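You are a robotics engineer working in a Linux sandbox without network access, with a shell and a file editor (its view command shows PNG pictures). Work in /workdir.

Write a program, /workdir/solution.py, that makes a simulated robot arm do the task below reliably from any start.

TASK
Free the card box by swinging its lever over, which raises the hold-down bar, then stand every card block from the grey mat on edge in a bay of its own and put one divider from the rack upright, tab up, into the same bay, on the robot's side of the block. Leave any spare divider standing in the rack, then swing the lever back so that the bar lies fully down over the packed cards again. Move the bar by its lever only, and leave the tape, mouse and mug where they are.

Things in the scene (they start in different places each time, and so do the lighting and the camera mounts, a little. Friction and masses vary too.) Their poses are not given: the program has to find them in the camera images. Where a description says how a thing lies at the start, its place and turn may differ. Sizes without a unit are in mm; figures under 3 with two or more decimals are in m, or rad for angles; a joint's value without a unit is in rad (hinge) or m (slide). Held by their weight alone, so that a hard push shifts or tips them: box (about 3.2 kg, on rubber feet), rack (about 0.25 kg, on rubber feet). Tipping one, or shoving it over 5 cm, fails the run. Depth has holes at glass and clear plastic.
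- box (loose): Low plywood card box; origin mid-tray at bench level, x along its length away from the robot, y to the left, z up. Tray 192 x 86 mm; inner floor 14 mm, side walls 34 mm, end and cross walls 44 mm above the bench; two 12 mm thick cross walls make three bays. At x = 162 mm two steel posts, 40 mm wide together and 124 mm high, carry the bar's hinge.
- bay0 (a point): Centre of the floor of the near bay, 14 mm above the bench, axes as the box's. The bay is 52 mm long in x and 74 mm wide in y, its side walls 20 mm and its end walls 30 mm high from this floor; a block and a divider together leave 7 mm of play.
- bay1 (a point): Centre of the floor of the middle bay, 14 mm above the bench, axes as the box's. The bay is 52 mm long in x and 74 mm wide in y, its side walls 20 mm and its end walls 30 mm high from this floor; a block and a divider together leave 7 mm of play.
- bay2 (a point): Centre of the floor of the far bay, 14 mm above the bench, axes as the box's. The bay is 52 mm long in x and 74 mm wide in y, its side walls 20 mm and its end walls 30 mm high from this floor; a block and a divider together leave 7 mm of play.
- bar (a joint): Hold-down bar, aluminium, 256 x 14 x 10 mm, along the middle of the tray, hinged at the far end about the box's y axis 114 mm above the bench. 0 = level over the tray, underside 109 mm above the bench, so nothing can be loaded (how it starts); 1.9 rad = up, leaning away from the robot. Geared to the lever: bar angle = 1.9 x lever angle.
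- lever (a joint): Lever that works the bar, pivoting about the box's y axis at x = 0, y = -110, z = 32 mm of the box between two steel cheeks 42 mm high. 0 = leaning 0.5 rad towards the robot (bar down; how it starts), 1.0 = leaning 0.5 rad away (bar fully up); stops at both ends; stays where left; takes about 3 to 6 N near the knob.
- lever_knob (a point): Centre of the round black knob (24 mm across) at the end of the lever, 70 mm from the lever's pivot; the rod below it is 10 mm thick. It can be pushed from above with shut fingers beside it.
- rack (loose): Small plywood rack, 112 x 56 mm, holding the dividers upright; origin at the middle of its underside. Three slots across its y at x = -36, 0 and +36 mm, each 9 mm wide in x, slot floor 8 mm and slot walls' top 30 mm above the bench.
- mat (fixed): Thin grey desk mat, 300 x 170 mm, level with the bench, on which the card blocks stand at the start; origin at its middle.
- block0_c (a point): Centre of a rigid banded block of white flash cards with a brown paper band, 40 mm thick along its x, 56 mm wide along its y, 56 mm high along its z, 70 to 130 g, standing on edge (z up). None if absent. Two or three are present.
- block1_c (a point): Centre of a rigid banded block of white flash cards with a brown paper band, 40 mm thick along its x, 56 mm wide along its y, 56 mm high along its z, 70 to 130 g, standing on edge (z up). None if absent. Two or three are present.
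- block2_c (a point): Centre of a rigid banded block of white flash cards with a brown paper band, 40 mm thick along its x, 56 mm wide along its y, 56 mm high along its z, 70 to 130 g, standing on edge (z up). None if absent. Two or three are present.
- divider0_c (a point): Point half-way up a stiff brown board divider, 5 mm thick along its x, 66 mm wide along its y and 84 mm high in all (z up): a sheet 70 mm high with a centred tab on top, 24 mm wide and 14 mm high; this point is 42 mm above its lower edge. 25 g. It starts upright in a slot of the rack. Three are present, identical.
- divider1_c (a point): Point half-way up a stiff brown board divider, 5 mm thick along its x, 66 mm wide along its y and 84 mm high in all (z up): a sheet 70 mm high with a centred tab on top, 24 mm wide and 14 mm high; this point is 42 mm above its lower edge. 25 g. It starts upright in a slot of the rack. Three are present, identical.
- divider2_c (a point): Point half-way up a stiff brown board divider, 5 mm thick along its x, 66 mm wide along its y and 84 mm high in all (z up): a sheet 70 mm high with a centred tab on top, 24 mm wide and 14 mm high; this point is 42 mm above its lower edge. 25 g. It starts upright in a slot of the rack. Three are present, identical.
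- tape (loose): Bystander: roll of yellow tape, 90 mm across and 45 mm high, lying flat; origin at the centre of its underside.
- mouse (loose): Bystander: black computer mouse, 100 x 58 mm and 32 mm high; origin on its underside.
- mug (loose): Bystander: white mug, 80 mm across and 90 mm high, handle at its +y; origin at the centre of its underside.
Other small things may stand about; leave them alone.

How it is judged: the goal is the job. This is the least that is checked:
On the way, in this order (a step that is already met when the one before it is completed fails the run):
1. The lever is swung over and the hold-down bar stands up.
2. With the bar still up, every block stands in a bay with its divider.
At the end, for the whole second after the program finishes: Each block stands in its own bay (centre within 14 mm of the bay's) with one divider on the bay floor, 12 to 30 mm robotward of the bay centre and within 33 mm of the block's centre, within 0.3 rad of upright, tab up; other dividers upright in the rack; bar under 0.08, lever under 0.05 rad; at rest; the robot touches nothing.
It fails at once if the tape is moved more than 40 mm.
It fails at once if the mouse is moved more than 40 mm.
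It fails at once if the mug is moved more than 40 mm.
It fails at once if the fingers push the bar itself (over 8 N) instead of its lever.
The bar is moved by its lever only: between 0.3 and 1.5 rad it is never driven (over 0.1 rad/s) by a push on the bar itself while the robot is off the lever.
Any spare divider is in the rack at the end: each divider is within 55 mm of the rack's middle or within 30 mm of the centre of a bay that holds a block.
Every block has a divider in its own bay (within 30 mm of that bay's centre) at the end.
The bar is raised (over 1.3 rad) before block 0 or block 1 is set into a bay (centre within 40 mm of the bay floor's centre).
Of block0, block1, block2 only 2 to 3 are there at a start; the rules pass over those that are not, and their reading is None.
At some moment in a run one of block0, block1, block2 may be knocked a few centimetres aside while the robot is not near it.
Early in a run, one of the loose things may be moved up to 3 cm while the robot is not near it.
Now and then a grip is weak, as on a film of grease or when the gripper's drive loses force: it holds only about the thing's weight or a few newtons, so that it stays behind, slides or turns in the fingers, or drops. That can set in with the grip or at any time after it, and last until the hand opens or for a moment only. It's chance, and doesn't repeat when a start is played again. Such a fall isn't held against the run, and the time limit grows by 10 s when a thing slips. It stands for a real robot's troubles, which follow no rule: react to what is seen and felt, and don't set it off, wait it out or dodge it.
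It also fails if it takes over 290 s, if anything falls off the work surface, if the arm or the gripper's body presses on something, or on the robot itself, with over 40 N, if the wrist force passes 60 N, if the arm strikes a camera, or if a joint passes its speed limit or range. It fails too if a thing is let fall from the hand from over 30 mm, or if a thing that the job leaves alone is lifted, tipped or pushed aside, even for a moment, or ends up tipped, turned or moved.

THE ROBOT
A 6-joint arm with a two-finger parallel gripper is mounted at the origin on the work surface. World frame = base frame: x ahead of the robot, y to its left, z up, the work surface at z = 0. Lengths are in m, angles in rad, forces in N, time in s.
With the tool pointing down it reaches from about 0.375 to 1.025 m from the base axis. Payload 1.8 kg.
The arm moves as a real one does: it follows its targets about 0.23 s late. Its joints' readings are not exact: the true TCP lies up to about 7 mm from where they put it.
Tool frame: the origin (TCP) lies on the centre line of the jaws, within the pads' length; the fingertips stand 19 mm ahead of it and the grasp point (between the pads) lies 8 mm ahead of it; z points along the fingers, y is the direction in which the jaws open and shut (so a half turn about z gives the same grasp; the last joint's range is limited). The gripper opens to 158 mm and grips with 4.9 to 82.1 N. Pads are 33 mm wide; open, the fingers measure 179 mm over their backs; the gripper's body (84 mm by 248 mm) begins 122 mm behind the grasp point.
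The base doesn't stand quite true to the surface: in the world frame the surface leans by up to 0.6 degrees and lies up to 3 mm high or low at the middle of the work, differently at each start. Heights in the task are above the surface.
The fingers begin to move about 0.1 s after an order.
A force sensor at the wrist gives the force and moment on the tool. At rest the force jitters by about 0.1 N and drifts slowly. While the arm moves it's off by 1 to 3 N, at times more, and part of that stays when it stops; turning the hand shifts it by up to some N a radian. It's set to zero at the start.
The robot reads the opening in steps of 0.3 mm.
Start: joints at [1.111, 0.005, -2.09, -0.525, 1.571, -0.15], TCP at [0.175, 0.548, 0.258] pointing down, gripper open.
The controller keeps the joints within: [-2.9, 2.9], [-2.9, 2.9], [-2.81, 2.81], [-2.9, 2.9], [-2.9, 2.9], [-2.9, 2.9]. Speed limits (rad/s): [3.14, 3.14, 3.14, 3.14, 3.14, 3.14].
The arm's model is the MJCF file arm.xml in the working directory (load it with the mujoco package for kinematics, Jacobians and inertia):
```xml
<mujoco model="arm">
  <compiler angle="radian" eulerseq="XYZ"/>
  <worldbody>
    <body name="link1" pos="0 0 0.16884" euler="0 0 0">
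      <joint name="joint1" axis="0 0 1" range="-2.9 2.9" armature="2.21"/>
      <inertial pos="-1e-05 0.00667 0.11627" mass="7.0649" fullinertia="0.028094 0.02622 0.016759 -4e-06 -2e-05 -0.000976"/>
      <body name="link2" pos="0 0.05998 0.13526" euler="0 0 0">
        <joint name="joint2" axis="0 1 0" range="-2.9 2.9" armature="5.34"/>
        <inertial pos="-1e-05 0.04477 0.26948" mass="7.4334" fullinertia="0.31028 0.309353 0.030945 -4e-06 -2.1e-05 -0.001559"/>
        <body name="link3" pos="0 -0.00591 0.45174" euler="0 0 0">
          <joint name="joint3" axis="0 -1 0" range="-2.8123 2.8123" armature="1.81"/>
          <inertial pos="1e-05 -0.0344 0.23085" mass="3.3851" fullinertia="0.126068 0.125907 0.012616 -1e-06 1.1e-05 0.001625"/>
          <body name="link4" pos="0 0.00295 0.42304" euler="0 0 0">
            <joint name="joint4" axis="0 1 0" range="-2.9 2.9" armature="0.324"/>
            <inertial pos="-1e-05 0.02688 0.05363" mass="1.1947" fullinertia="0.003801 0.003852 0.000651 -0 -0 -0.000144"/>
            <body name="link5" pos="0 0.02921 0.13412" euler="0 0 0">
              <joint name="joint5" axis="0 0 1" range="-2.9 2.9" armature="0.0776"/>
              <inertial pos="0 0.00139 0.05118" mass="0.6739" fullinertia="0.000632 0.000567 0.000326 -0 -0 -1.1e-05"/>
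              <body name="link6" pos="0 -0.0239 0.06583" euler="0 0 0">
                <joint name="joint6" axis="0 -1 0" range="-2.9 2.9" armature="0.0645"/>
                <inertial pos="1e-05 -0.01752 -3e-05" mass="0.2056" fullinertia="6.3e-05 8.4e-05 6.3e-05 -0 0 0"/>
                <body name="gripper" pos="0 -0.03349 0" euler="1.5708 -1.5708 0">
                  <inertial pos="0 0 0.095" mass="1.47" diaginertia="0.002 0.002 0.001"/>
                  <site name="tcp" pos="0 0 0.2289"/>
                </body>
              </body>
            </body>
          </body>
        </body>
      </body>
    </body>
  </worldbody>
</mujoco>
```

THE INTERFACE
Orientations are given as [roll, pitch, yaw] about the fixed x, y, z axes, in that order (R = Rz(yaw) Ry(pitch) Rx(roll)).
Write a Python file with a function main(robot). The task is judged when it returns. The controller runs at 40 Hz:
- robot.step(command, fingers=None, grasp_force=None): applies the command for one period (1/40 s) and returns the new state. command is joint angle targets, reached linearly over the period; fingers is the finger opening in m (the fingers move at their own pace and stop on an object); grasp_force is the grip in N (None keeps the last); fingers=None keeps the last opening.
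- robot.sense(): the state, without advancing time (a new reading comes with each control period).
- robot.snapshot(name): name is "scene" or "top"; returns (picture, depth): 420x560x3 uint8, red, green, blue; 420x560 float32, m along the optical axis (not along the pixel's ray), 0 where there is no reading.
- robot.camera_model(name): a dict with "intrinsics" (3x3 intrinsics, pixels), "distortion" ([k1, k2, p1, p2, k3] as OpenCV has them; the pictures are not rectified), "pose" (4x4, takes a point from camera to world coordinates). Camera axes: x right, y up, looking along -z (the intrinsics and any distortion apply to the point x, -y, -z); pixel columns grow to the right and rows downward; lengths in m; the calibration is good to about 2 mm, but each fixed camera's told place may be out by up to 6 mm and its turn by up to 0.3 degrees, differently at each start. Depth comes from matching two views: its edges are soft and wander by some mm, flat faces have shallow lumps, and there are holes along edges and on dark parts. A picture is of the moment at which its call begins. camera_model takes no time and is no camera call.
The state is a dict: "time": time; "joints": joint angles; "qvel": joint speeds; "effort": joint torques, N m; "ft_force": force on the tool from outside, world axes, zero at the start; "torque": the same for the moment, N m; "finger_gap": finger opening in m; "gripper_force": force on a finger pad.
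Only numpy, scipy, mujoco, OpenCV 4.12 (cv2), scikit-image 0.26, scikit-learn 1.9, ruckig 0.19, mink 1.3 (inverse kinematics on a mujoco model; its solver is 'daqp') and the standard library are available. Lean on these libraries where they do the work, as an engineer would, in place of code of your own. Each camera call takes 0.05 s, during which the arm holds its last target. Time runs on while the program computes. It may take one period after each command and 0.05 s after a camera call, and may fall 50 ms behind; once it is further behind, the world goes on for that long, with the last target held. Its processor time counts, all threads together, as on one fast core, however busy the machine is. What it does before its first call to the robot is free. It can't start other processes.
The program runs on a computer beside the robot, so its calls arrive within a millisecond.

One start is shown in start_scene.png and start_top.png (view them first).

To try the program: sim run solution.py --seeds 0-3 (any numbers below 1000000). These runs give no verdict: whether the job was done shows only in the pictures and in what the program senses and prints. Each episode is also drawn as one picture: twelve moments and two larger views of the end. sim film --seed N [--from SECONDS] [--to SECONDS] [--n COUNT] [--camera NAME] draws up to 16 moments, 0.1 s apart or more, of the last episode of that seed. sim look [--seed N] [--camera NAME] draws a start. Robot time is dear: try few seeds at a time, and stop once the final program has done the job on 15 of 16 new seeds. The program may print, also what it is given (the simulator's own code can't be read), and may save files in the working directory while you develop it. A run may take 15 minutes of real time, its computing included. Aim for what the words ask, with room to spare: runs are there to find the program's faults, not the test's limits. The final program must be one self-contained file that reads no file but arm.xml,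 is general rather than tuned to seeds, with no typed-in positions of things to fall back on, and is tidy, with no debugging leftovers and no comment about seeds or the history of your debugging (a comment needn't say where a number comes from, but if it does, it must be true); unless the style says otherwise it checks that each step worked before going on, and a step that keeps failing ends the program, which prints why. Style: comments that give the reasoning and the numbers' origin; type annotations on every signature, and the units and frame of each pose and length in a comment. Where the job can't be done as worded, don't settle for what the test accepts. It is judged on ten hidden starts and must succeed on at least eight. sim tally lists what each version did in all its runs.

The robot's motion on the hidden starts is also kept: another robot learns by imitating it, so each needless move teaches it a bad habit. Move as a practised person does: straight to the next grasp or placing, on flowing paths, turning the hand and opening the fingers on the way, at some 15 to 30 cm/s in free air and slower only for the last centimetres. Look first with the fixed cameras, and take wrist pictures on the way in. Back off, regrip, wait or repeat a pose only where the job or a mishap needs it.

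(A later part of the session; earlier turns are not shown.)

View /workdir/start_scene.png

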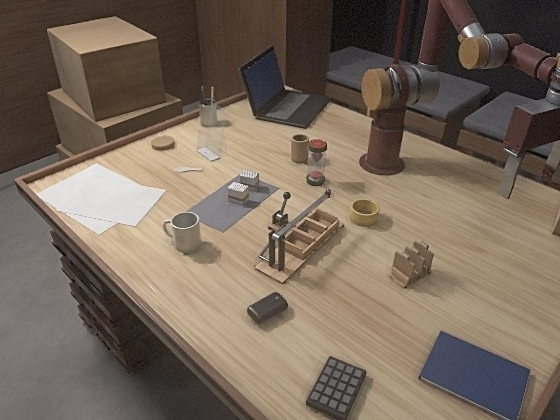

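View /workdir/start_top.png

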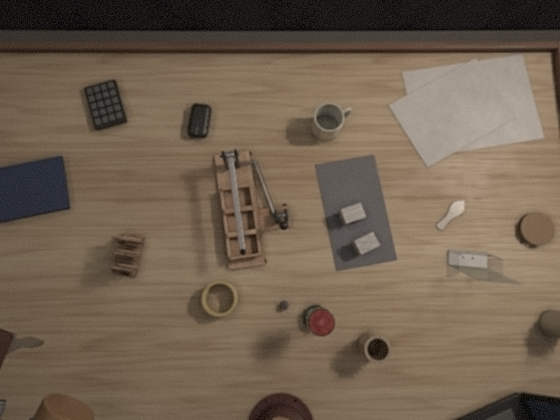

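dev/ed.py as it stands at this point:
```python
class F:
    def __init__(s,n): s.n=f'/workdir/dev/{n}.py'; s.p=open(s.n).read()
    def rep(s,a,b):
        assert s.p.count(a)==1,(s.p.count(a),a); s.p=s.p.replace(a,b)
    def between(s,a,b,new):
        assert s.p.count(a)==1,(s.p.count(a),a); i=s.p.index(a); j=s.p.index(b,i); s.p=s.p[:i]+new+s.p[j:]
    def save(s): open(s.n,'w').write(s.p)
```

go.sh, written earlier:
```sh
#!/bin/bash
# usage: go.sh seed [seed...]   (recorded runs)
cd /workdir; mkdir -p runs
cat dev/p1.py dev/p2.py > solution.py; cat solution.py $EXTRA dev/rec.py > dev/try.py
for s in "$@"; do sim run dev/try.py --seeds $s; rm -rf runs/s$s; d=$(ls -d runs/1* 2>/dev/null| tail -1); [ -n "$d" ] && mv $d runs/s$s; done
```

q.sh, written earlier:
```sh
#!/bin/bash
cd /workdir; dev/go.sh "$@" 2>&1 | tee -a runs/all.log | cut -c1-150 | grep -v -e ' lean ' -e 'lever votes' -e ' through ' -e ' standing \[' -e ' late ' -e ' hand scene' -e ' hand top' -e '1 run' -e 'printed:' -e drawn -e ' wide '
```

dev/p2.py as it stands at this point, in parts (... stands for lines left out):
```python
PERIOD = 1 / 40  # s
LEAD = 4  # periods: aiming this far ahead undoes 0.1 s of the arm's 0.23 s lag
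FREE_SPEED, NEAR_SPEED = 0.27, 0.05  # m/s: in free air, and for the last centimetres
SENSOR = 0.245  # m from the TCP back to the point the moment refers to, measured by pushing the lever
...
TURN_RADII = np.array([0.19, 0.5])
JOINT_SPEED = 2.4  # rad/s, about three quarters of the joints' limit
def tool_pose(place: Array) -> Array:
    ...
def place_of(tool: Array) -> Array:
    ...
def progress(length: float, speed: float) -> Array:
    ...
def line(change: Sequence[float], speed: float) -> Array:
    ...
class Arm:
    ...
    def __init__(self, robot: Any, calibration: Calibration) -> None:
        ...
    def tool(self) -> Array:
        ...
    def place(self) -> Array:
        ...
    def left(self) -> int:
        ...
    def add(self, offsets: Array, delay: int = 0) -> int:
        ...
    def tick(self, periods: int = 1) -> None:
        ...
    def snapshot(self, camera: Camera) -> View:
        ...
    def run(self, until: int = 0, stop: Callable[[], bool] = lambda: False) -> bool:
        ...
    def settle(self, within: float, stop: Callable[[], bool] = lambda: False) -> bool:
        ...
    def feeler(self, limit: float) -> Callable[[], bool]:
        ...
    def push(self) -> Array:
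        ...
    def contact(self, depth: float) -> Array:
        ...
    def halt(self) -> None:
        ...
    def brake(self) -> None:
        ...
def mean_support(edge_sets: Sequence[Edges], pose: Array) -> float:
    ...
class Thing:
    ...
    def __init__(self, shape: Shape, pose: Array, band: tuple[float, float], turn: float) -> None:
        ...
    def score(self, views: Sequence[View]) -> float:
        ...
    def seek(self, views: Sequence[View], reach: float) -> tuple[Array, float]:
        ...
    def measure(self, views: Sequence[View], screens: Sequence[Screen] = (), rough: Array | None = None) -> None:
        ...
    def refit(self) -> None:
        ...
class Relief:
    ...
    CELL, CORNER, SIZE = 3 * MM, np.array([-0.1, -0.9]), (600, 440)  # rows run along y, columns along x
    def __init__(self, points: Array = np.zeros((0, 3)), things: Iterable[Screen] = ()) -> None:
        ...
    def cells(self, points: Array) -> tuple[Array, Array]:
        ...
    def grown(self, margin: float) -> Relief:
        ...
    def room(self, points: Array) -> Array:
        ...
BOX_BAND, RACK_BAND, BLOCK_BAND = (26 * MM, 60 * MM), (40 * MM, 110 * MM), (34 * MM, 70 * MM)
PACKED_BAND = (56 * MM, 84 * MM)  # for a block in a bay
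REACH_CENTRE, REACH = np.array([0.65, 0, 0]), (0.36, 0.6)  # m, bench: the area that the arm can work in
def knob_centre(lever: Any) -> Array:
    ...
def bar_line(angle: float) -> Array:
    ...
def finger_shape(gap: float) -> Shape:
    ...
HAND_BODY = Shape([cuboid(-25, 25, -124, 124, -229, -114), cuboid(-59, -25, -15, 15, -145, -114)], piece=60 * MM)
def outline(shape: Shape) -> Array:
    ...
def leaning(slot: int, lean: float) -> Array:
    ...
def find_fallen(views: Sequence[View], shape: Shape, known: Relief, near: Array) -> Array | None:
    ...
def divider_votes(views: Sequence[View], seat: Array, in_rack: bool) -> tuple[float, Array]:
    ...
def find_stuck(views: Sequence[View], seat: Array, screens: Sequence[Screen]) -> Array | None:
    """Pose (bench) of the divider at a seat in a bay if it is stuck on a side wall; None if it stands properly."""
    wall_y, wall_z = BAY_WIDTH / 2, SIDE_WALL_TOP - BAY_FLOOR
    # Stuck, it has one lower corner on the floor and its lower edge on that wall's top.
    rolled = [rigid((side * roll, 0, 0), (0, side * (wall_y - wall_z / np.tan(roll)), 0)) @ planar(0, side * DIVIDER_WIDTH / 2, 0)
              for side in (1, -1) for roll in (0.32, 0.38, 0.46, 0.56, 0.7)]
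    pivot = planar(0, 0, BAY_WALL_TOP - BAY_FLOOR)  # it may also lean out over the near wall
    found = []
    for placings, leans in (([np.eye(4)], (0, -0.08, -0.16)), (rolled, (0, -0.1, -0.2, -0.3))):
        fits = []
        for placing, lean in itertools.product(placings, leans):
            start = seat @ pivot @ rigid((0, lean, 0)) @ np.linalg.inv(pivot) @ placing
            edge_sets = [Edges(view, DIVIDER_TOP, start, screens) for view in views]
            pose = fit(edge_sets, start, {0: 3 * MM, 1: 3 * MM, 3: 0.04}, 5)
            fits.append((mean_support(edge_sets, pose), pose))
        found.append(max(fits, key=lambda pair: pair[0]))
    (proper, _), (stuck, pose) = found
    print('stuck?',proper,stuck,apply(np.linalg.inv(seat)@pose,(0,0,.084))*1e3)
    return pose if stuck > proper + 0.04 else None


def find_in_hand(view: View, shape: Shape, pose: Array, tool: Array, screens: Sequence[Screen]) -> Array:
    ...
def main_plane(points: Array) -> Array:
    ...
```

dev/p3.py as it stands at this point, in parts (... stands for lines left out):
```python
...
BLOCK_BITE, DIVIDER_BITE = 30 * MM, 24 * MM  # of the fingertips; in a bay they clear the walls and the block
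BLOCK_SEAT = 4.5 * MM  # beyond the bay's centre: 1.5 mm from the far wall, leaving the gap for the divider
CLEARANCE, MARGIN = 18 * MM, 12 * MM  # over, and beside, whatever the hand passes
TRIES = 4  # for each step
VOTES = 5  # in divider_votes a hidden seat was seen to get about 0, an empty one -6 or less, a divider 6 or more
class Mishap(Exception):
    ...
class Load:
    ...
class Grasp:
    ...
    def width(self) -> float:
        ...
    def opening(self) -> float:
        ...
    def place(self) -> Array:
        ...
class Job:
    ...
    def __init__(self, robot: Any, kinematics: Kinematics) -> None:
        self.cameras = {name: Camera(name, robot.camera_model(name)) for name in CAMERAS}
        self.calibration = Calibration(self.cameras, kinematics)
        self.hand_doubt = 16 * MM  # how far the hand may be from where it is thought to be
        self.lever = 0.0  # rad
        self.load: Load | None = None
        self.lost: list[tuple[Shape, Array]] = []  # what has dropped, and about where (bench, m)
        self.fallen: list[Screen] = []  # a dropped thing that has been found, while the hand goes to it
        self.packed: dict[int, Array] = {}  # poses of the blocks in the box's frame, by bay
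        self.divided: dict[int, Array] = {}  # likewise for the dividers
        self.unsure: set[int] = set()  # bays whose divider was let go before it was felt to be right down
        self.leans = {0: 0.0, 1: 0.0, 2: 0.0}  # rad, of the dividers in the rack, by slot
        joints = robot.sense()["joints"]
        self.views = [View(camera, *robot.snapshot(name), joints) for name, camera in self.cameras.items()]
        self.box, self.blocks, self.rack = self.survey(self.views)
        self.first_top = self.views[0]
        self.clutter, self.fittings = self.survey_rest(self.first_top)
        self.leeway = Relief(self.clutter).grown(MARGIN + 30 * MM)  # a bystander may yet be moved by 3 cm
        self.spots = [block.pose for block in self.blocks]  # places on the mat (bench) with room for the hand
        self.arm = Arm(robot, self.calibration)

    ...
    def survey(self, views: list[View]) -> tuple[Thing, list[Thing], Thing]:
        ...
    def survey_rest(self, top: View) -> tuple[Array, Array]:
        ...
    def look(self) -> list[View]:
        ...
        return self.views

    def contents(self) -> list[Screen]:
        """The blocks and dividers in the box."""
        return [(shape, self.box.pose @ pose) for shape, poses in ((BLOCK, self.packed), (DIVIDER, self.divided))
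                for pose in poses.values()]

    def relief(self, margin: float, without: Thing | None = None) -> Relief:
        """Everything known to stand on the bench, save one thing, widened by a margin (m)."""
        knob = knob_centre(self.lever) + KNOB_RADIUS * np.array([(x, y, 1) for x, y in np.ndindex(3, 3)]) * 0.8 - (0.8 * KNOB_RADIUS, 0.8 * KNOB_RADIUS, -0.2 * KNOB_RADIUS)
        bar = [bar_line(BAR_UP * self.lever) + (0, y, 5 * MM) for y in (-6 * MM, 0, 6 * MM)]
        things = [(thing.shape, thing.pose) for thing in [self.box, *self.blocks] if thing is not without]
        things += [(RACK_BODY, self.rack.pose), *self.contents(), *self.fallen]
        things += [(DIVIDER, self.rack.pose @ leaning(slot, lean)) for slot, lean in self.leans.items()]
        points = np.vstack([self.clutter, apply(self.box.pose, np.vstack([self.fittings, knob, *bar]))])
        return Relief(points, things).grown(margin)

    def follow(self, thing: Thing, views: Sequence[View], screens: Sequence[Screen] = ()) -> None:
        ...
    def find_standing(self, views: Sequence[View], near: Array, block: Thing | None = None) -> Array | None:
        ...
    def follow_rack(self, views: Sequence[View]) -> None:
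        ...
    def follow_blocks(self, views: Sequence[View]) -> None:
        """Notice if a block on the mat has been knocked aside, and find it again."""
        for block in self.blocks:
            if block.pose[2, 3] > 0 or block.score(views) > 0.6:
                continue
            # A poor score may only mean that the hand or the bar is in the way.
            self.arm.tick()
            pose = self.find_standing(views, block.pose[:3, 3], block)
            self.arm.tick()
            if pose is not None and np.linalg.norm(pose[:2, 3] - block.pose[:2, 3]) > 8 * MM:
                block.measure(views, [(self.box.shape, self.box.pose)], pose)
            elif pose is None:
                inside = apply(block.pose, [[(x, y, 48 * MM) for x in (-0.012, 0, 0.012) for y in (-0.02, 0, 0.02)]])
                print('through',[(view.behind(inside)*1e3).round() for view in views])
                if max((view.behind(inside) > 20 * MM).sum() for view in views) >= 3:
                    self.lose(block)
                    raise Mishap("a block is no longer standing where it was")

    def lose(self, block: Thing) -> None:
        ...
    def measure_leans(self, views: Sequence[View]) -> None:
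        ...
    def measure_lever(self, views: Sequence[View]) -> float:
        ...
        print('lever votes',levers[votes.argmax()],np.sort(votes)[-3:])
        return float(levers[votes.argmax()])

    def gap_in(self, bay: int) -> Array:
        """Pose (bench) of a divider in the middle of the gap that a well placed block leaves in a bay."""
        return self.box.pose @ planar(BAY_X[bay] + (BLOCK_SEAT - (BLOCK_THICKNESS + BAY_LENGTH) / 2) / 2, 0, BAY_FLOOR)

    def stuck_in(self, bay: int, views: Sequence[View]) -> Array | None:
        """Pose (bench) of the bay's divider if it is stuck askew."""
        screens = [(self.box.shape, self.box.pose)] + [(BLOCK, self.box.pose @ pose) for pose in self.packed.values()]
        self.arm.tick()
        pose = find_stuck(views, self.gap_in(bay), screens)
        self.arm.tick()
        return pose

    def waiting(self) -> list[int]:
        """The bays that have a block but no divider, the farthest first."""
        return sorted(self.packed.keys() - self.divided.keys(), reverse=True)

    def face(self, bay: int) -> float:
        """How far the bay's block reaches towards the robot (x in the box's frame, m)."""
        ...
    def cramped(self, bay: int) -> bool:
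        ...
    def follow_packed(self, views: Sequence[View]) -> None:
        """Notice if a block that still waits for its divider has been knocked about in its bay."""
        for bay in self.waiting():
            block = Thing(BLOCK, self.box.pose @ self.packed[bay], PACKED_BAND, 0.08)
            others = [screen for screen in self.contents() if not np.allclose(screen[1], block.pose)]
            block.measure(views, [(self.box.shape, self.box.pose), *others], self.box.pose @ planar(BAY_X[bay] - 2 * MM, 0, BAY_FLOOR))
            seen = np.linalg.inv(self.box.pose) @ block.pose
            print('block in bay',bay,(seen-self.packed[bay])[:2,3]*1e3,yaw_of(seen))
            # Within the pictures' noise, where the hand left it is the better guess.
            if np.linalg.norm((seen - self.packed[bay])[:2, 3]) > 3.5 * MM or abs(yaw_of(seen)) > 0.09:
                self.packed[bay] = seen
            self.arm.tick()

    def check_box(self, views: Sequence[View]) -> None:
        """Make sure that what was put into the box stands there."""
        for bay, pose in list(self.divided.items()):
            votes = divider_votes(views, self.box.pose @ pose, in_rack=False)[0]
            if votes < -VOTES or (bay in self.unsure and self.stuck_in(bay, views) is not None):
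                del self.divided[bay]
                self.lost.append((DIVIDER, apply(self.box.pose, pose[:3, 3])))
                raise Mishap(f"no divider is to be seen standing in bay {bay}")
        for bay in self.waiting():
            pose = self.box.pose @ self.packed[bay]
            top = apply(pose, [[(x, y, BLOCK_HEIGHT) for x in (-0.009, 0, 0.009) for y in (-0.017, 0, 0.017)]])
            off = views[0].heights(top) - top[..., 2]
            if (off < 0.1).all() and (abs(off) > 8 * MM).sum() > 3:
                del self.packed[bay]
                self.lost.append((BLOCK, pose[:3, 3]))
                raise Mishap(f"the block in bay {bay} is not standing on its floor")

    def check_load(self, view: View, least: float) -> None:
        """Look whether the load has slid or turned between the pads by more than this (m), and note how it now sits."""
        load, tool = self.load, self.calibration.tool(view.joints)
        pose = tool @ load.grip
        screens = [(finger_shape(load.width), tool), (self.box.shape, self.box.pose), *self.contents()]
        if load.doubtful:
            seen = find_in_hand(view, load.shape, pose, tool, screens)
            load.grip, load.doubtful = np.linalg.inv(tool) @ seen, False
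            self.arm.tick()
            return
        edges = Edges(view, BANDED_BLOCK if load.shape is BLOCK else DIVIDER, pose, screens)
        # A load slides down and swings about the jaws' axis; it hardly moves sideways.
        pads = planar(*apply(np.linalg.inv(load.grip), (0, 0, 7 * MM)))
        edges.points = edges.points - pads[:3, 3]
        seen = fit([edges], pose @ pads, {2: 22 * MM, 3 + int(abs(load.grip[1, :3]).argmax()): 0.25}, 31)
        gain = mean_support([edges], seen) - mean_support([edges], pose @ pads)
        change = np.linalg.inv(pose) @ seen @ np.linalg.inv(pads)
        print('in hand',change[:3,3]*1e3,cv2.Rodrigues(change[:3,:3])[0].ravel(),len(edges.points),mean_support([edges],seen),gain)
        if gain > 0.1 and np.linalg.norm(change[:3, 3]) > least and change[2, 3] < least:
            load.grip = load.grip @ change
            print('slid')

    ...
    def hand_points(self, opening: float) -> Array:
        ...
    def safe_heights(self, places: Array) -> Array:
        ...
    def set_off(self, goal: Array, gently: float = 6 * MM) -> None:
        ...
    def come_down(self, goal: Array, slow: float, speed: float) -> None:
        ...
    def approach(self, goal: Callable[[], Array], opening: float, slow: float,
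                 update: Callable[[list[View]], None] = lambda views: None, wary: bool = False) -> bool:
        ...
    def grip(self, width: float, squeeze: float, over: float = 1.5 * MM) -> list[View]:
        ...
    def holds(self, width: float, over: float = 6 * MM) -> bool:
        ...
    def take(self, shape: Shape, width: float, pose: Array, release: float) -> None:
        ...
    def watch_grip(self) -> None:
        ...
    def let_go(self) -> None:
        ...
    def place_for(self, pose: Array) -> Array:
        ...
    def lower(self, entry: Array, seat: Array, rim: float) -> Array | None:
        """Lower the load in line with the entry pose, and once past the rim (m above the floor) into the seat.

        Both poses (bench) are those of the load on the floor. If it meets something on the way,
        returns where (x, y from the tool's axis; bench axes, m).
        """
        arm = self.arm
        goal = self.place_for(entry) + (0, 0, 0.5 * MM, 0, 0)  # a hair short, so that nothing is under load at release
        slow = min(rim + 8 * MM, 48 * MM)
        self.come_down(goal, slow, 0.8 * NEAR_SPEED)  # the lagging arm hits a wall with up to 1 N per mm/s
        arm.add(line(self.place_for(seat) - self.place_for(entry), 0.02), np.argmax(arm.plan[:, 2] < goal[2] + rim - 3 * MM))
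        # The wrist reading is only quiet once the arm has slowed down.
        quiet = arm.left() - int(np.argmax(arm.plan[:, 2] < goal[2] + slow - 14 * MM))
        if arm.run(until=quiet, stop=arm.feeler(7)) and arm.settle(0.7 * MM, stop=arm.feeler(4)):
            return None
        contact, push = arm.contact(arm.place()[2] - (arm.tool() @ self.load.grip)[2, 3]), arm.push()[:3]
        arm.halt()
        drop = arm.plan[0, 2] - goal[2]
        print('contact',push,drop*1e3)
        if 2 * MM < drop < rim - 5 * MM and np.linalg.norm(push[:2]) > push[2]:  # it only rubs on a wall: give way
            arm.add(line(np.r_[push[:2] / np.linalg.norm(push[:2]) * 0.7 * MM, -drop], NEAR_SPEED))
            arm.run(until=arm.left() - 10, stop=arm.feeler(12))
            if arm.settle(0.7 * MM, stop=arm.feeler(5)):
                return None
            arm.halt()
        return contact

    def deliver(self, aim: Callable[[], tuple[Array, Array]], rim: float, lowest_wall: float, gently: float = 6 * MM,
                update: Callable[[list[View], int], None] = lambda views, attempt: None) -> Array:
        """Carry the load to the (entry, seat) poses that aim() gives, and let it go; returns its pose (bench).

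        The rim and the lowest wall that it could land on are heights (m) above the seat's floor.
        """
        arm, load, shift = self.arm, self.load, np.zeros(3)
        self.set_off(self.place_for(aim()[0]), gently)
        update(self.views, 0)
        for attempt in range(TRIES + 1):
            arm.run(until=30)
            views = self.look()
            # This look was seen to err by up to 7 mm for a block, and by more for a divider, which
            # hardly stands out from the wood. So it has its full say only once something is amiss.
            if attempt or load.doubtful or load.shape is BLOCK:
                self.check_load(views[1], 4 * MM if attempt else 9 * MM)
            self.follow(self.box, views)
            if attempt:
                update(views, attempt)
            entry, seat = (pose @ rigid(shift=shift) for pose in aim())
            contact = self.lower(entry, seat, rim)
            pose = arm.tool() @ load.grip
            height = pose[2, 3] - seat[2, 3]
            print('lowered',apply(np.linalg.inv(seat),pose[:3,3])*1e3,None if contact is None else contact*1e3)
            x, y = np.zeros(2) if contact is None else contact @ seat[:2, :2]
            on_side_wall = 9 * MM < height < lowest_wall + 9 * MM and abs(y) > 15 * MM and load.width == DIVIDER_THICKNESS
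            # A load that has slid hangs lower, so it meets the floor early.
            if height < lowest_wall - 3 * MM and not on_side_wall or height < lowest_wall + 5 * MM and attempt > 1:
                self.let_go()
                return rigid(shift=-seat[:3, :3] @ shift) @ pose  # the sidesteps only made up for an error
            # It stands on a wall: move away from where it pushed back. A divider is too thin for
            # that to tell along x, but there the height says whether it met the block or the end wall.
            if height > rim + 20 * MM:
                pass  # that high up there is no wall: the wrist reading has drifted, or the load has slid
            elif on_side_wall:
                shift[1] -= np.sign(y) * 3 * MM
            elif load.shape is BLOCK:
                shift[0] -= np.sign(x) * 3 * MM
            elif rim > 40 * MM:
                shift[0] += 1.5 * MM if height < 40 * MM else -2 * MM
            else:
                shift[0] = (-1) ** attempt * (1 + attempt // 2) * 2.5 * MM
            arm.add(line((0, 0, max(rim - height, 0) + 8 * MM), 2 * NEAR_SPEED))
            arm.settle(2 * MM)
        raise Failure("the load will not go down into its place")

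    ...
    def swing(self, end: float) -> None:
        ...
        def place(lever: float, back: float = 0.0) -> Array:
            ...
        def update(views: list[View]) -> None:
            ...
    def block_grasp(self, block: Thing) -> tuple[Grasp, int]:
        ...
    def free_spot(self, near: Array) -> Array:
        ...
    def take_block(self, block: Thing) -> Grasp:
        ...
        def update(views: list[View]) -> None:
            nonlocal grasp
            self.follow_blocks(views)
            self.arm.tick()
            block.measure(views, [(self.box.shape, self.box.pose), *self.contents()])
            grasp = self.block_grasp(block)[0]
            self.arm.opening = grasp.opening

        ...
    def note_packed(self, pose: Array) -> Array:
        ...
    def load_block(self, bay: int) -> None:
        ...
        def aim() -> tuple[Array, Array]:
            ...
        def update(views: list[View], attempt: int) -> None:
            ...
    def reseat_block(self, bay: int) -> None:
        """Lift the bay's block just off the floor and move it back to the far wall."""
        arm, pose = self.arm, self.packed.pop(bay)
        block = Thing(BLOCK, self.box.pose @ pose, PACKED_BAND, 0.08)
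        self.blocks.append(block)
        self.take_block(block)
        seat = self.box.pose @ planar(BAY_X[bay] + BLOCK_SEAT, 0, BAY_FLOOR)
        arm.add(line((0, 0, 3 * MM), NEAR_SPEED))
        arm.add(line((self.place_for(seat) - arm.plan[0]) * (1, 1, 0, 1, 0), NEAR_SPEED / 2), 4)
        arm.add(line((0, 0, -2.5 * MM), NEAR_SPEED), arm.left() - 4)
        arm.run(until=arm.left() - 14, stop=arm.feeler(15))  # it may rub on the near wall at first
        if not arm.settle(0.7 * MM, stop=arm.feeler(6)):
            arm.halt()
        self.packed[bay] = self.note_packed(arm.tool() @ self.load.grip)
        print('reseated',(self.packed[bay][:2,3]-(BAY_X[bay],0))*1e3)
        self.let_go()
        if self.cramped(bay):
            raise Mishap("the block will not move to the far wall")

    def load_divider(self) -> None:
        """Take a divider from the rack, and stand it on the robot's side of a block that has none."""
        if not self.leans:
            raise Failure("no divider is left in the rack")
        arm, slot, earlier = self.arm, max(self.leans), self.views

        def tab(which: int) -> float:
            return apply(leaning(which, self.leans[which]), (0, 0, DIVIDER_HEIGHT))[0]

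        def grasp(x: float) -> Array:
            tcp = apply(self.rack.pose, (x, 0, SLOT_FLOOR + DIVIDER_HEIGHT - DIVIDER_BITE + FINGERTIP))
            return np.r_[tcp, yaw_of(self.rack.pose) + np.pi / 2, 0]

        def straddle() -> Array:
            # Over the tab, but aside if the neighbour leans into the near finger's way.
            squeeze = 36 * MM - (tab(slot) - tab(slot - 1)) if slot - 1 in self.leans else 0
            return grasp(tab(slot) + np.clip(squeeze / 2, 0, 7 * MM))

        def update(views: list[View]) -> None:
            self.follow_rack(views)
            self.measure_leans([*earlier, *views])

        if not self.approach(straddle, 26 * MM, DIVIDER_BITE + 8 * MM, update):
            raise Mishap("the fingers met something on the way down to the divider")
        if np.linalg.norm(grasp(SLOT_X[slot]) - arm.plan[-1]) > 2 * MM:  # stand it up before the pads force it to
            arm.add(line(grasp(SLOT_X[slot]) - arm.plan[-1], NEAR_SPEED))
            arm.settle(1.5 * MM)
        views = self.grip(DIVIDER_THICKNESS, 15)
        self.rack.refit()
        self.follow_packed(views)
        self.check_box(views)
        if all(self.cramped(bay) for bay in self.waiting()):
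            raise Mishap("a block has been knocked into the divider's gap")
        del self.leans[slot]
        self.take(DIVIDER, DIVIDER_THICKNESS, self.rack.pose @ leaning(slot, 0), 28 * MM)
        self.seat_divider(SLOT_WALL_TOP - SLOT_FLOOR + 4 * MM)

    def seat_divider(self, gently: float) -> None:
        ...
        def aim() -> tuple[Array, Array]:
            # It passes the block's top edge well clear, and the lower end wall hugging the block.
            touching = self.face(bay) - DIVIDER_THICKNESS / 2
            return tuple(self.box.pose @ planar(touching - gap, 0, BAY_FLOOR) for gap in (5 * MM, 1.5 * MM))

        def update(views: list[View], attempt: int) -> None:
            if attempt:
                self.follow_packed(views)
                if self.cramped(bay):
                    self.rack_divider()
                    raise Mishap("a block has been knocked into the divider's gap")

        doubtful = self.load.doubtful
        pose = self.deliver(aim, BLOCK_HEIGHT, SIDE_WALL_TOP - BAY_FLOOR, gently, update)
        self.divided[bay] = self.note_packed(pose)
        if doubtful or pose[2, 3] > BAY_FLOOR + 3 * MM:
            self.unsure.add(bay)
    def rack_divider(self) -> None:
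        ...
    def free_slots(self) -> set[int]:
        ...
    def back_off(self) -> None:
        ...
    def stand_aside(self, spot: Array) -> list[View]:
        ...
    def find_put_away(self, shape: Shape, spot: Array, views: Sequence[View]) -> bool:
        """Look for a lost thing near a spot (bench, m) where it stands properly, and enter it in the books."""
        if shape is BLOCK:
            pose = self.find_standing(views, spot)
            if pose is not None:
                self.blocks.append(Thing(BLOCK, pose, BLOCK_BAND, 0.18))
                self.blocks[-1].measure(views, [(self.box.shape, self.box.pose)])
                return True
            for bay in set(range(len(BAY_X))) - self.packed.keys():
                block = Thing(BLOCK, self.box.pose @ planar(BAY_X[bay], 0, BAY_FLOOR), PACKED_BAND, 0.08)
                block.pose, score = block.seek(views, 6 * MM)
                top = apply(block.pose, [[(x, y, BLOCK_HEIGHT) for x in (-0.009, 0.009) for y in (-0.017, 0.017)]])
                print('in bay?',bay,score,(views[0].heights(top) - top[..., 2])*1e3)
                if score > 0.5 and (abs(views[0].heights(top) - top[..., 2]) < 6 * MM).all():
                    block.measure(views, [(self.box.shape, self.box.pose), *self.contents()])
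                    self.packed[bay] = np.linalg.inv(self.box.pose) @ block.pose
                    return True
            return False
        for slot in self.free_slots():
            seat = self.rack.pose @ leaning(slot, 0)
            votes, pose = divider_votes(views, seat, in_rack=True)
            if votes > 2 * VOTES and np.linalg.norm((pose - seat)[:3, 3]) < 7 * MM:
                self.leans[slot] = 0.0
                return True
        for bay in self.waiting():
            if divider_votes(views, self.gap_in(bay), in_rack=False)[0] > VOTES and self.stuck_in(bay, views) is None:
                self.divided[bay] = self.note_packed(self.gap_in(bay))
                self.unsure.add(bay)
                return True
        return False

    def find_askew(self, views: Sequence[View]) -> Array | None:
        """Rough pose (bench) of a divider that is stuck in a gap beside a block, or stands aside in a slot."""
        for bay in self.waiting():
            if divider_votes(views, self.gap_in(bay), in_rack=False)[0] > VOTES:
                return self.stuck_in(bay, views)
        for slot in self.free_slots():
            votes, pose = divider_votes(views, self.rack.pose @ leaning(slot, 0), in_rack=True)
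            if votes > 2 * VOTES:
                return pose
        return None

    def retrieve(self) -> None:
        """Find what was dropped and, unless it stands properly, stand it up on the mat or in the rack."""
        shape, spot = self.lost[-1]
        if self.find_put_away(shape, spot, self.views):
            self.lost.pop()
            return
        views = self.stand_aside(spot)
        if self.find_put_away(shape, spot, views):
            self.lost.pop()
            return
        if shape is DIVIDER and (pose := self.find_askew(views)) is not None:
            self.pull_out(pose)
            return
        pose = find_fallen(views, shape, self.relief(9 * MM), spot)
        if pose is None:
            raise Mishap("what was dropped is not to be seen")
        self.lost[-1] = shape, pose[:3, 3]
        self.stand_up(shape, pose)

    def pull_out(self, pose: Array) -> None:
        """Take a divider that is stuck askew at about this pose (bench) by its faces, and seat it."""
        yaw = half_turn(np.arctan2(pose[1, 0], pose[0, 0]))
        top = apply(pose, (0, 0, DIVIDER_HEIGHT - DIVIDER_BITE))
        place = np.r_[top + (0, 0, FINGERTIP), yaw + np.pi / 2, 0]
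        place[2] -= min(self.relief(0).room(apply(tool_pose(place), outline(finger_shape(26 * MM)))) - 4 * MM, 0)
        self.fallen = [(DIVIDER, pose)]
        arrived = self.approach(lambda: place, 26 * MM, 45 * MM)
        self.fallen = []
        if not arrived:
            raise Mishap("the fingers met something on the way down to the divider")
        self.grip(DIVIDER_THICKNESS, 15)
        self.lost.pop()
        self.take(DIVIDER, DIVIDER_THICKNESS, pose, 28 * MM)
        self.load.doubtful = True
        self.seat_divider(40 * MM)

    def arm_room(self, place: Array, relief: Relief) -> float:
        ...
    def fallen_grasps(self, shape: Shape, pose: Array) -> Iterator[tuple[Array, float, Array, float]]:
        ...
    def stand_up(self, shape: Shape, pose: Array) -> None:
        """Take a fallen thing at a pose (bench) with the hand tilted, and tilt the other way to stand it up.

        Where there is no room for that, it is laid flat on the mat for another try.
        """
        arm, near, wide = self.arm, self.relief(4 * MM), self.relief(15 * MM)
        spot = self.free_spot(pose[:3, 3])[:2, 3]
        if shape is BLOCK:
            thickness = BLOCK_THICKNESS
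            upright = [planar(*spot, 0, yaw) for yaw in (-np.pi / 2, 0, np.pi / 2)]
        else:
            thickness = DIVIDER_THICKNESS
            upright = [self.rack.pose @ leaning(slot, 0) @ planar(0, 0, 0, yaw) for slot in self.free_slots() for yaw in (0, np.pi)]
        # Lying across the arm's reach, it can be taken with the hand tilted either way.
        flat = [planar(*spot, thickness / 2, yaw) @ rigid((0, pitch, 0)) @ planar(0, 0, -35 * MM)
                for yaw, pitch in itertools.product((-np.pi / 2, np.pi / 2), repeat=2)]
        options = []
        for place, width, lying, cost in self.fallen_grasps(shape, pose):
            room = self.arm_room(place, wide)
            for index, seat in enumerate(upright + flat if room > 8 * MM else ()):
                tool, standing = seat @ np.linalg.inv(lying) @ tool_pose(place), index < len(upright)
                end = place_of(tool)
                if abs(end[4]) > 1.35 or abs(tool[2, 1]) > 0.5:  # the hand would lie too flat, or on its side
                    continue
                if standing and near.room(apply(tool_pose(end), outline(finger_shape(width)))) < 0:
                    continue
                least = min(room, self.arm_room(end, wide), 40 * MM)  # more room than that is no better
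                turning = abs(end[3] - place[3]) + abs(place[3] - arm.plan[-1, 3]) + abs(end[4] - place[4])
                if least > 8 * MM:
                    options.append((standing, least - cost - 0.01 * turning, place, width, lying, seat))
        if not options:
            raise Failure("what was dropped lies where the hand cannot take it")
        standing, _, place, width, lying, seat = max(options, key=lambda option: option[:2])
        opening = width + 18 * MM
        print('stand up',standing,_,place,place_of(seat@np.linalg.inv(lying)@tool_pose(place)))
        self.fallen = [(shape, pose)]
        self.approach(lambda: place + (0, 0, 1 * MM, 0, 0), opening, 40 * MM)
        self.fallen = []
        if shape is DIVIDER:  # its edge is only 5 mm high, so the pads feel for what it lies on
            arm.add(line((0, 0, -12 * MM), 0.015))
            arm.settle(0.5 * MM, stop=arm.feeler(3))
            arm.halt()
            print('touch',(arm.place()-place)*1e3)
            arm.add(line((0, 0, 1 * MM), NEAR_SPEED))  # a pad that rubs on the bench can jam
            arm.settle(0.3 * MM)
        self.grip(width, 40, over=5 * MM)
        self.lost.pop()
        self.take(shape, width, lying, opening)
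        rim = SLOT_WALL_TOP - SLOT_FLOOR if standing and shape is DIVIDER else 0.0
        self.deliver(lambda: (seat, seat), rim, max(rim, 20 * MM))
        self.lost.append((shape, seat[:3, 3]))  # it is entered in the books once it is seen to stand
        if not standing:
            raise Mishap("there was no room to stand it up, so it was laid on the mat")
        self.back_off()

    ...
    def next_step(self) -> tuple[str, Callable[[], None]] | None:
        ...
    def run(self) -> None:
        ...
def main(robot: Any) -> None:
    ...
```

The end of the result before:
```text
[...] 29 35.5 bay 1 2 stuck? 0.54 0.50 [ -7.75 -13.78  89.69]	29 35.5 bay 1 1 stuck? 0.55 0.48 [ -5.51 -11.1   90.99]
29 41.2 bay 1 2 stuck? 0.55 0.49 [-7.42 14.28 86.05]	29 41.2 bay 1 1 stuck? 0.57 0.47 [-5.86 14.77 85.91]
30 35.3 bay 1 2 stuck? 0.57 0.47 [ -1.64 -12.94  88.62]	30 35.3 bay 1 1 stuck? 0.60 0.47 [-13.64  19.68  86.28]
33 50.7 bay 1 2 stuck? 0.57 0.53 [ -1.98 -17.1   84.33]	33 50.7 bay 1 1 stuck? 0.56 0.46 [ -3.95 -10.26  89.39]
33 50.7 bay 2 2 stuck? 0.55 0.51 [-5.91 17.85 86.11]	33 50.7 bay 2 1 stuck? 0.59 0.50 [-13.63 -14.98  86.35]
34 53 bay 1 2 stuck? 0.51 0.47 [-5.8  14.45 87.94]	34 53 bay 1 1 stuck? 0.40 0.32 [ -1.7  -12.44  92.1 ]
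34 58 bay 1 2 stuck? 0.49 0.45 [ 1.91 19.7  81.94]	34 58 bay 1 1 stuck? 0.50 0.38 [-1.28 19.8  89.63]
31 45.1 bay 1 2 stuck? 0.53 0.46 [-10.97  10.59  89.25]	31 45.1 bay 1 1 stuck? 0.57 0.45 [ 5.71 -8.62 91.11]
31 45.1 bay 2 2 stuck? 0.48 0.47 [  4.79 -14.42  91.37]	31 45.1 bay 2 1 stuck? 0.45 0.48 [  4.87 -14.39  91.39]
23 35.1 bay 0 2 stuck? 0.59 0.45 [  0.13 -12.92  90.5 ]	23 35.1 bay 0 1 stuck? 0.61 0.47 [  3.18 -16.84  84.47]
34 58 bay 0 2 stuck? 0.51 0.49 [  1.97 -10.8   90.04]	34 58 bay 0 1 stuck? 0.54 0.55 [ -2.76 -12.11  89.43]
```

```bash
cd /workdir/dev; python - <<'E'
from ed import F
f=F('p2')
f.rep("    return pose if stuck > proper + 0.04 else None","    return pose if stuck > proper + 0.03 else None  # the true case was seen to lead by 0.07 or more, a false one never")
f.save()
f=F('p3')
f.rep("        self.unsure: set[int] = set()  # bays whose divider was let go before it was felt to be right down\n","")
f.rep("""            votes = divider_votes(views, self.box.pose @ pose, in_rack=False)[0]
            if votes < -VOTES or (bay in self.unsure and self.stuck_in(bay, views) is not None):
""","""            if divider_votes(views, self.box.pose @ pose, in_rack=False)[0] < -VOTES:
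""")
f.between("    def stuck_in(","    def waiting(","")
f.rep("""            others = [screen for screen in self.contents() if not np.allclose(screen[1], block.pose)]
            block.measure(views, [(self.box.shape, self.box.pose), *others], self.box.pose @ planar(BAY_X[bay] - 2 * MM, 0, BAY_FLOOR))
""","""            screens = [screen for screen in self.screens() if not np.allclose(screen[1], block.pose)]
            block.edges = [Edges(view, BLOCK, block.pose, screens) for view in views]
            block.measure(views, screens, self.box.pose @ planar(BAY_X[bay] - 2 * MM, 0, BAY_FLOOR))
""")
f.rep("""    def relief(self""",'''    def screens(self) -> list[Screen]:
        """The box and its contents."""
        return [(self.box.shape, self.box.pose), *self.contents()]

    def relief(self''')
f.p=f.p.replace("[(self.box.shape, self.box.pose), *self.contents()])","self.screens())").replace("(self.box.shape, self.box.pose), *self.contents()]\n        if load","*self.screens()]\n        if load").replace("[(self.box.shape, self.box.pose)]","self.screens()")
f.rep("""        slow = min(rim + 8 * MM, 48 * MM)
        self.come_down(goal, slow, 0.8 * NEAR_SPEED)  # the lagging arm hits a wall with up to 1 N per mm/s
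        arm.add(line(self.place_for(seat) - self.place_for(entry), 0.02), np.argmax(arm.plan[:, 2] < goal[2] + rim - 3 * MM))
""","""        # The lagging arm hits a wall with up to 1 N per mm/s, unless the load gives, as a divider does.
        slow = rim + 8 * MM
        self.come_down(goal, slow, NEAR_SPEED * (1.1 if self.load.width == DIVIDER_THICKNESS else 0.8))
        arm.add(line(self.place_for(seat) - self.place_for(entry), 0.02), np.argmax(arm.plan[:, 2] < goal[2] + rim - 5 * MM))
""")
f.rep("for gap in (5 * MM, 1.5 * MM))","for gap in (4.5 * MM, 1.8 * MM))")
f.rep("""                if self.cramped(bay):
                    self.rack_divider()
                    raise Mishap("a block has been knocked into the divider's gap")

        doubtful = self.load.doubtful
        pose = self.deliver(aim, BLOCK_HEIGHT, SIDE_WALL_TOP - BAY_FLOOR, gently, update)
        self.divided[bay] = self.note_packed(pose)
        if doubtful or pose[2, 3] > BAY_FLOOR + 3 * MM:
            self.unsure.add(bay)
""","""                if self.cramped(bay) or attempt == TRIES:
                    self.rack_divider()
                    raise Mishap("the divider does not go into its gap, so it was put back")

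        pose = self.deliver(aim, BLOCK_HEIGHT, SIDE_WALL_TOP - BAY_FLOOR, gently, update)
        if pose[2, 3] > BAY_FLOOR + INSIDE:
            self.lost.append((DIVIDER, pose[:3, 3]))
            raise Mishap("the divider was not felt to go right down")
        self.divided[bay] = self.note_packed(pose)
""")
f.rep("on_side_wall = 9 * MM < height","on_side_wall = INSIDE < height")
f.rep("TRIES = 4","INSIDE = 9 * MM  # a divider this near a bay's floor is between the side walls, even if it has turned by 0.3 rad\nTRIES = 4")
f.rep("""            if divider_votes(views, self.gap_in(bay), in_rack=False)[0] > VOTES and self.stuck_in(bay, views) is None:
                self.divided[bay] = self.note_packed(self.gap_in(bay))
                self.unsure.add(bay)
                return True
""","XX")
f.rep("        for bay in self.waiting():\nXX","")
f.between("    def find_askew(","    def retrieve(",'''    def sort_out_divider(self, views: Sequence[View]) -> bool:
        """Look for the lost divider in the gaps and slots, and seat it anew if it is askew; False if it is elsewhere."""
        for bay in self.waiting():
            if divider_votes(views, self.gap_in(bay), in_rack=False)[0] > VOTES:
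                pose = find_stuck(views, self.gap_in(bay), self.screens())
                if pose is None:
                    self.divided[bay] = self.note_packed(self.gap_in(bay))
                    self.lost.pop()
                else:
                    self.pull_out(pose, self.gap_in(bay))
                return True
        for slot in self.free_slots():
            votes, pose = divider_votes(views, self.rack.pose @ leaning(slot, 0), in_rack=True)
            if votes > 2 * VOTES:
                self.pull_out(pose, pose)
                return True
        return False

''')
f.rep("""        if shape is DIVIDER and (pose := self.find_askew(views)) is not None:
            self.pull_out(pose)
            return
""","""        if shape is DIVIDER and self.sort_out_divider(views):
            return
""")
f.between("    def pull_out(","        self.fallen = []\n        if not arrived",'''    def pull_out(self, pose: Array, seat: Array) -> None:
        """Take a divider that is stuck askew at a pose near its seat (both bench) by its faces, and seat it anew."""
        arm, opening = self.arm, 30 * MM
        place = np.r_[apply(pose, (0, 0, DIVIDER_HEIGHT - 12 * MM)), yaw_of(seat) + np.pi / 2, 0]
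        place[2] += FINGERTIP + 12 * MM - DIVIDER_BITE
        place[2] -= min(self.relief(0).room(apply(tool_pose(place), outline(finger_shape(opening)))) - 4 * MM, 0)
        self.fallen = [(DIVIDER, pose)]
        arrived = self.approach(lambda: place, opening, 45 * MM)
''')
f.rep("""        self.grip(DIVIDER_THICKNESS, 15)
        self.lost.pop()
        self.take(DIVIDER, DIVIDER_THICKNESS, pose, 28 * MM)
""","""        arm.add(line(seat[:3, 0] * (seat[:3, 0] @ (seat[:3, 3] - place[:3])), NEAR_SPEED))  # undo its lean
        arm.settle(1.5 * MM)
        self.grip(DIVIDER_THICKNESS, 15)
        self.lost.pop()
        self.take(DIVIDER, DIVIDER_THICKNESS, pose, 28 * MM)
""")
f.save()
E
grep -n "screens()" p3.py | head -20; cd ..; EXTRA=dev/x_askew.py dev/q.sh 35 | grep -v -e 'votes -' | sed -n '1,2p;14,$p'; tail -90 runs/all.log | grep wide
```

```text
189:                block.measure(views, self.screens(), pose)
243:            screens = [screen for screen in self.screens() if not np.allclose(screen[1], block.pose)]
273:        screens = [(finger_shape(load.width), tool), *self.screens()]
577:            block.measure(views, self.screens())
750:                self.blocks[-1].measure(views, self.screens())
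758:                    block.measure(views, self.screens())
774:                pose = find_stuck(views, self.gap_in(bay), self.screens())
seed 35: ran (65.46 s, 0.73 s of it while the program computed)
  peaks (forces smoothed over 0.04 s; joint_speed as a share of its limit): {'wrist_N': 19.63, 'joint_speed': 0.4}
     20.09 lowered [-0.1   0.14  0.99] None
     23.47 grip [ 0.27 -0.66 45.4 ]
     24.64 in hand [ 0.34 -0.    0.07] [-0.   -0.01  0.  ] 16 0.475 0.0
     26.44 contact [-0.38 -0.12 -0.01] 0.36
     26.44 lowered [-0.62  0.13  0.86] [32.48 18.68]
     29.77 block in bay 1 [-0.24  0.53] 0.001
     29.79 block in bay 0 [-0.06 -0.17] 0.005
     29.82 grip [-0.1  -0.18 79.71]
     32.84 contact [-2.84 -0.7   8.96] 18.297
     32.84 INJECT askew
     32.99 While putting in divider 1: the load has slipped from the fingers.
     35.87 votes 31.057 [ 0.  0. 11.]
     35.87 stuck? 0.461 0.554 [  0.67 -18.3   88.36]
     38.93 grip [26.23  0.51 74.16]
     42.53 contact [-3.58  0.74  6.41] 2.216
     42.53 lowered [ 0.2  -0.32  2.72] [ 84.62 -71.12]
     45.88 block in bay 0 [-4.86 -0.2 ] 0.016
     45.91 votes 11.436 [ 0.  6. 11.]
     45.91 While putting in divider 2: a block has been knocked into the divider's gap.
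     50.03 grip [-0.45 -0.19 45.55]
     51.36 reseated [ 4.25 -0.84]
     54.66 block in bay 0 [0.3  0.35] -0.021
     54.68 votes 11.14 [ 0.  6. 11.]
     54.68 grip [-0.3  -0.32 79.82]
     58.18 lowered [-0.58  0.18  0.75] None
     59.53 votes 9.615 [ 0.  0. 11.]
     59.53 votes 5.669 [  0. -12.   3.]
     62.66 lever short -0.511 [ 9.9   0.55 -3.51]
     64.03 Done: the box is packed and shut. [ 0.33  3.01 -3.65  0.72 -2.49  2.   -6.03 -2.68 -5.13  3.7   4.17 -0.39 -1.23  0.36]
    weak force: 10.79:8.5 10.87:5.2 10.94:5.1 11.02:5.1 11.09:5.1 11.17:5.1 11.24:5.1 11.32:5.1 38.91:0.0
     40.76 wide -0.3 0.58
     40.76 wide -0.15 0.681
     40.76 wide 0.0 0.686
     40.76 wide 0.15 0.657
     40.76 wide 0.3 0.593
```

```bash
cd /workdir; cat > dev/x_knock.py <<'E'

_fb=Job.follow_blocks; _tb=Job.take_block; _bg=Job.block_grasp; _st=dict(n=0,done=set())
def _fake(s,b,d):
    b.pose=b.pose@d; b.edges=[Edges(s.first_top,BLOCK,b.pose)]; print('INJECT belief')
def _t(s,b):
    _st['n']+=1; _st['b']=b; return _tb(s,b)
def _f(s,views):
    if _st['n']==0 and 0 not in _st['done']: _st['done'].add(0); _fake(s,min(s.blocks,key=lambda b:b.pose[0,3]),planar(-.025,.02,0,.4))
    if _st['n']==3 and 3 not in _st['done'] and len(views)==2 and s.arm.left()>5: _st['skip']=1
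    return _fb(s,views)
def _g(s,b):
    g,r=_bg(s,b)
    return (Grasp(b,True,BLOCK_BITE,.02),r) if _st['n']==2 and _st['b'] is b else (g,r)
_ap=Job.approach
def _a(s,goal,opening,slow,update=lambda v:None,wary=False):
    if _st['n']==3 and 3 not in _st['done'] and wary:
        _st['done'].add(3); _fake(s,_st['b'],planar(.02,-.022,0,-.3))
        return _ap(s,goal,opening,slow,lambda v: update(v) if len(v)==1 else None,wary)
    return _ap(s,goal,opening,slow,update,wary)
Job.follow_blocks=_f; Job.take_block=_t; Job.block_grasp=_g; Job.approach=_a
E
EXTRA=dev/x_knock.py dev/go.sh 36 | cut -c1-150 | grep -v -e 'votes ' -e lean
```

```text
seed 36: ran (60.8 s, 0.97 s of it while the program computed)
  peaks (forces smoothed over 0.04 s; joint_speed as a share of its limit): {'wrist_N': 14.58, 'joint_speed': 0.64}
  printed:
      0.00 box 0.372 blocks [0.85 0.82 0.8 ]
      0.00 rack [(0.62, 0.23), (0.43, 0.03), (0.41, 0.18), (0.38, 0.23)]
      2.18 hand scene [-2.55  0.93 -4.87]
      2.28 hand top [-2.06 -0.68 -0.58]
      3.92 late [-0.05  0.03  0.   -0.1   0.  ] [ 2.88  0.23 60.58 -1.02  1.97]
      6.72 lever short -1.217 [-6.35  2.88  7.24]
      6.95 INJECT belief
      6.97 standing [(array([ 0.02, -0.03]), 0.8), (array([ 0.09, -0.03]), 0.64), (array([ 0.01, -0.06]), 0.15)]
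      7.00 shifted 1 [ 19.94 -25.88] -0.353 0.545 0.166
      9.75 late [ 0.31 -0.07  0.    5.32  0.  ] [ 5.49 -2.85 72.87 -0.54 -6.97]
     10.97 grip [ 0.97 -0.25 45.8 ]
     12.35 in hand [ 0.93 -0.    1.46] [-0.   -0.02 -0.  ] 23 0.636 0.019
     13.97 lowered [-0.05 -0.26  1.02] None
     16.15 late [ 0.03 -0.08  0.    2.45  0.  ] [-0.27 -7.55 65.34 15.11 -2.76]
     17.38 grip [ 0.66 -0.28 45.54]
     17.65 in hand [-0.    0.79  0.87] [ 0.02 -0.    0.  ] 22 0.48 -0.007
     18.75 lowered [-0.11 -0.58  0.91] None
     18.98 INJECT belief
     20.65 standing [(array([ 0.02, -0.02]), 0.79), (array([-0.07, -0.01]), 0.34), (array([ 0.09, -0.04]), 0.31)]
     20.68 shifted 1 [ 17.98 -23.73] -2.867 0.55 0.13
     20.70 late [ 18.52 -21.9    0.   296.03   0.  ] [  1.94  -2.77  56.01 -33.58  -1.75]
     22.75 grip [-0.79  0.05 44.97]
     24.02 in hand [ 1.51 -0.    0.2 ] [ 0.   -0.04  0.  ] 23 0.655 0.006
     25.75 lowered [-0.26 -0.59  0.77] None
     27.88 late [-0.27 -0.04  0.   -5.84  0.  ] [-1.61 -6.24 65.33  2.3   3.87]
     29.10 grip [-0.41  0.4  45.47]
     30.35 in hand [ 1.28 -0.    1.07] [-0.   -0.03  0.  ] 23 0.689 0.014
     32.02 lowered [-0.72 -0.1   0.5 ] None
     35.65 block in bay 2 [ 1.51 -0.71] 0.0
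     35.67 block in bay 1 [1.33 0.05] 0.013
     35.70 block in bay 0 [ 0.25 -0.07] -0.012
     35.73 grip [ 0.71 -0.26 79.53]
     39.40 lowered [-0.66  0.27  0.71] None
     42.75 block in bay 1 [0.98 0.02] -0.002
     42.77 block in bay 0 [ 0.3  -0.19] -0.013
     42.80 grip [ 0.67  0.05 79.44]
     46.40 lowered [-0.61  0.26  0.76] None
     49.70 block in bay 0 [ 0.17 -0.15] -0.014
     49.73 grip [ 0.5   0.13 79.49]
     53.35 lowered [-0.59  0.26  0.78] None
     57.83 lever short -0.613 [ 9.97 -0.51 -2.92]
     59.23 Done: the box is packed and shut. [  0.55   3.33  -5.43   1.69   0.93   2.07   1.33 -10.34  -8.57   4.01   0.69  -0.07  -0.82  -0.12]
seed 36 drawn, picture: /workdir/pics/film_61_36.png
1 run
```

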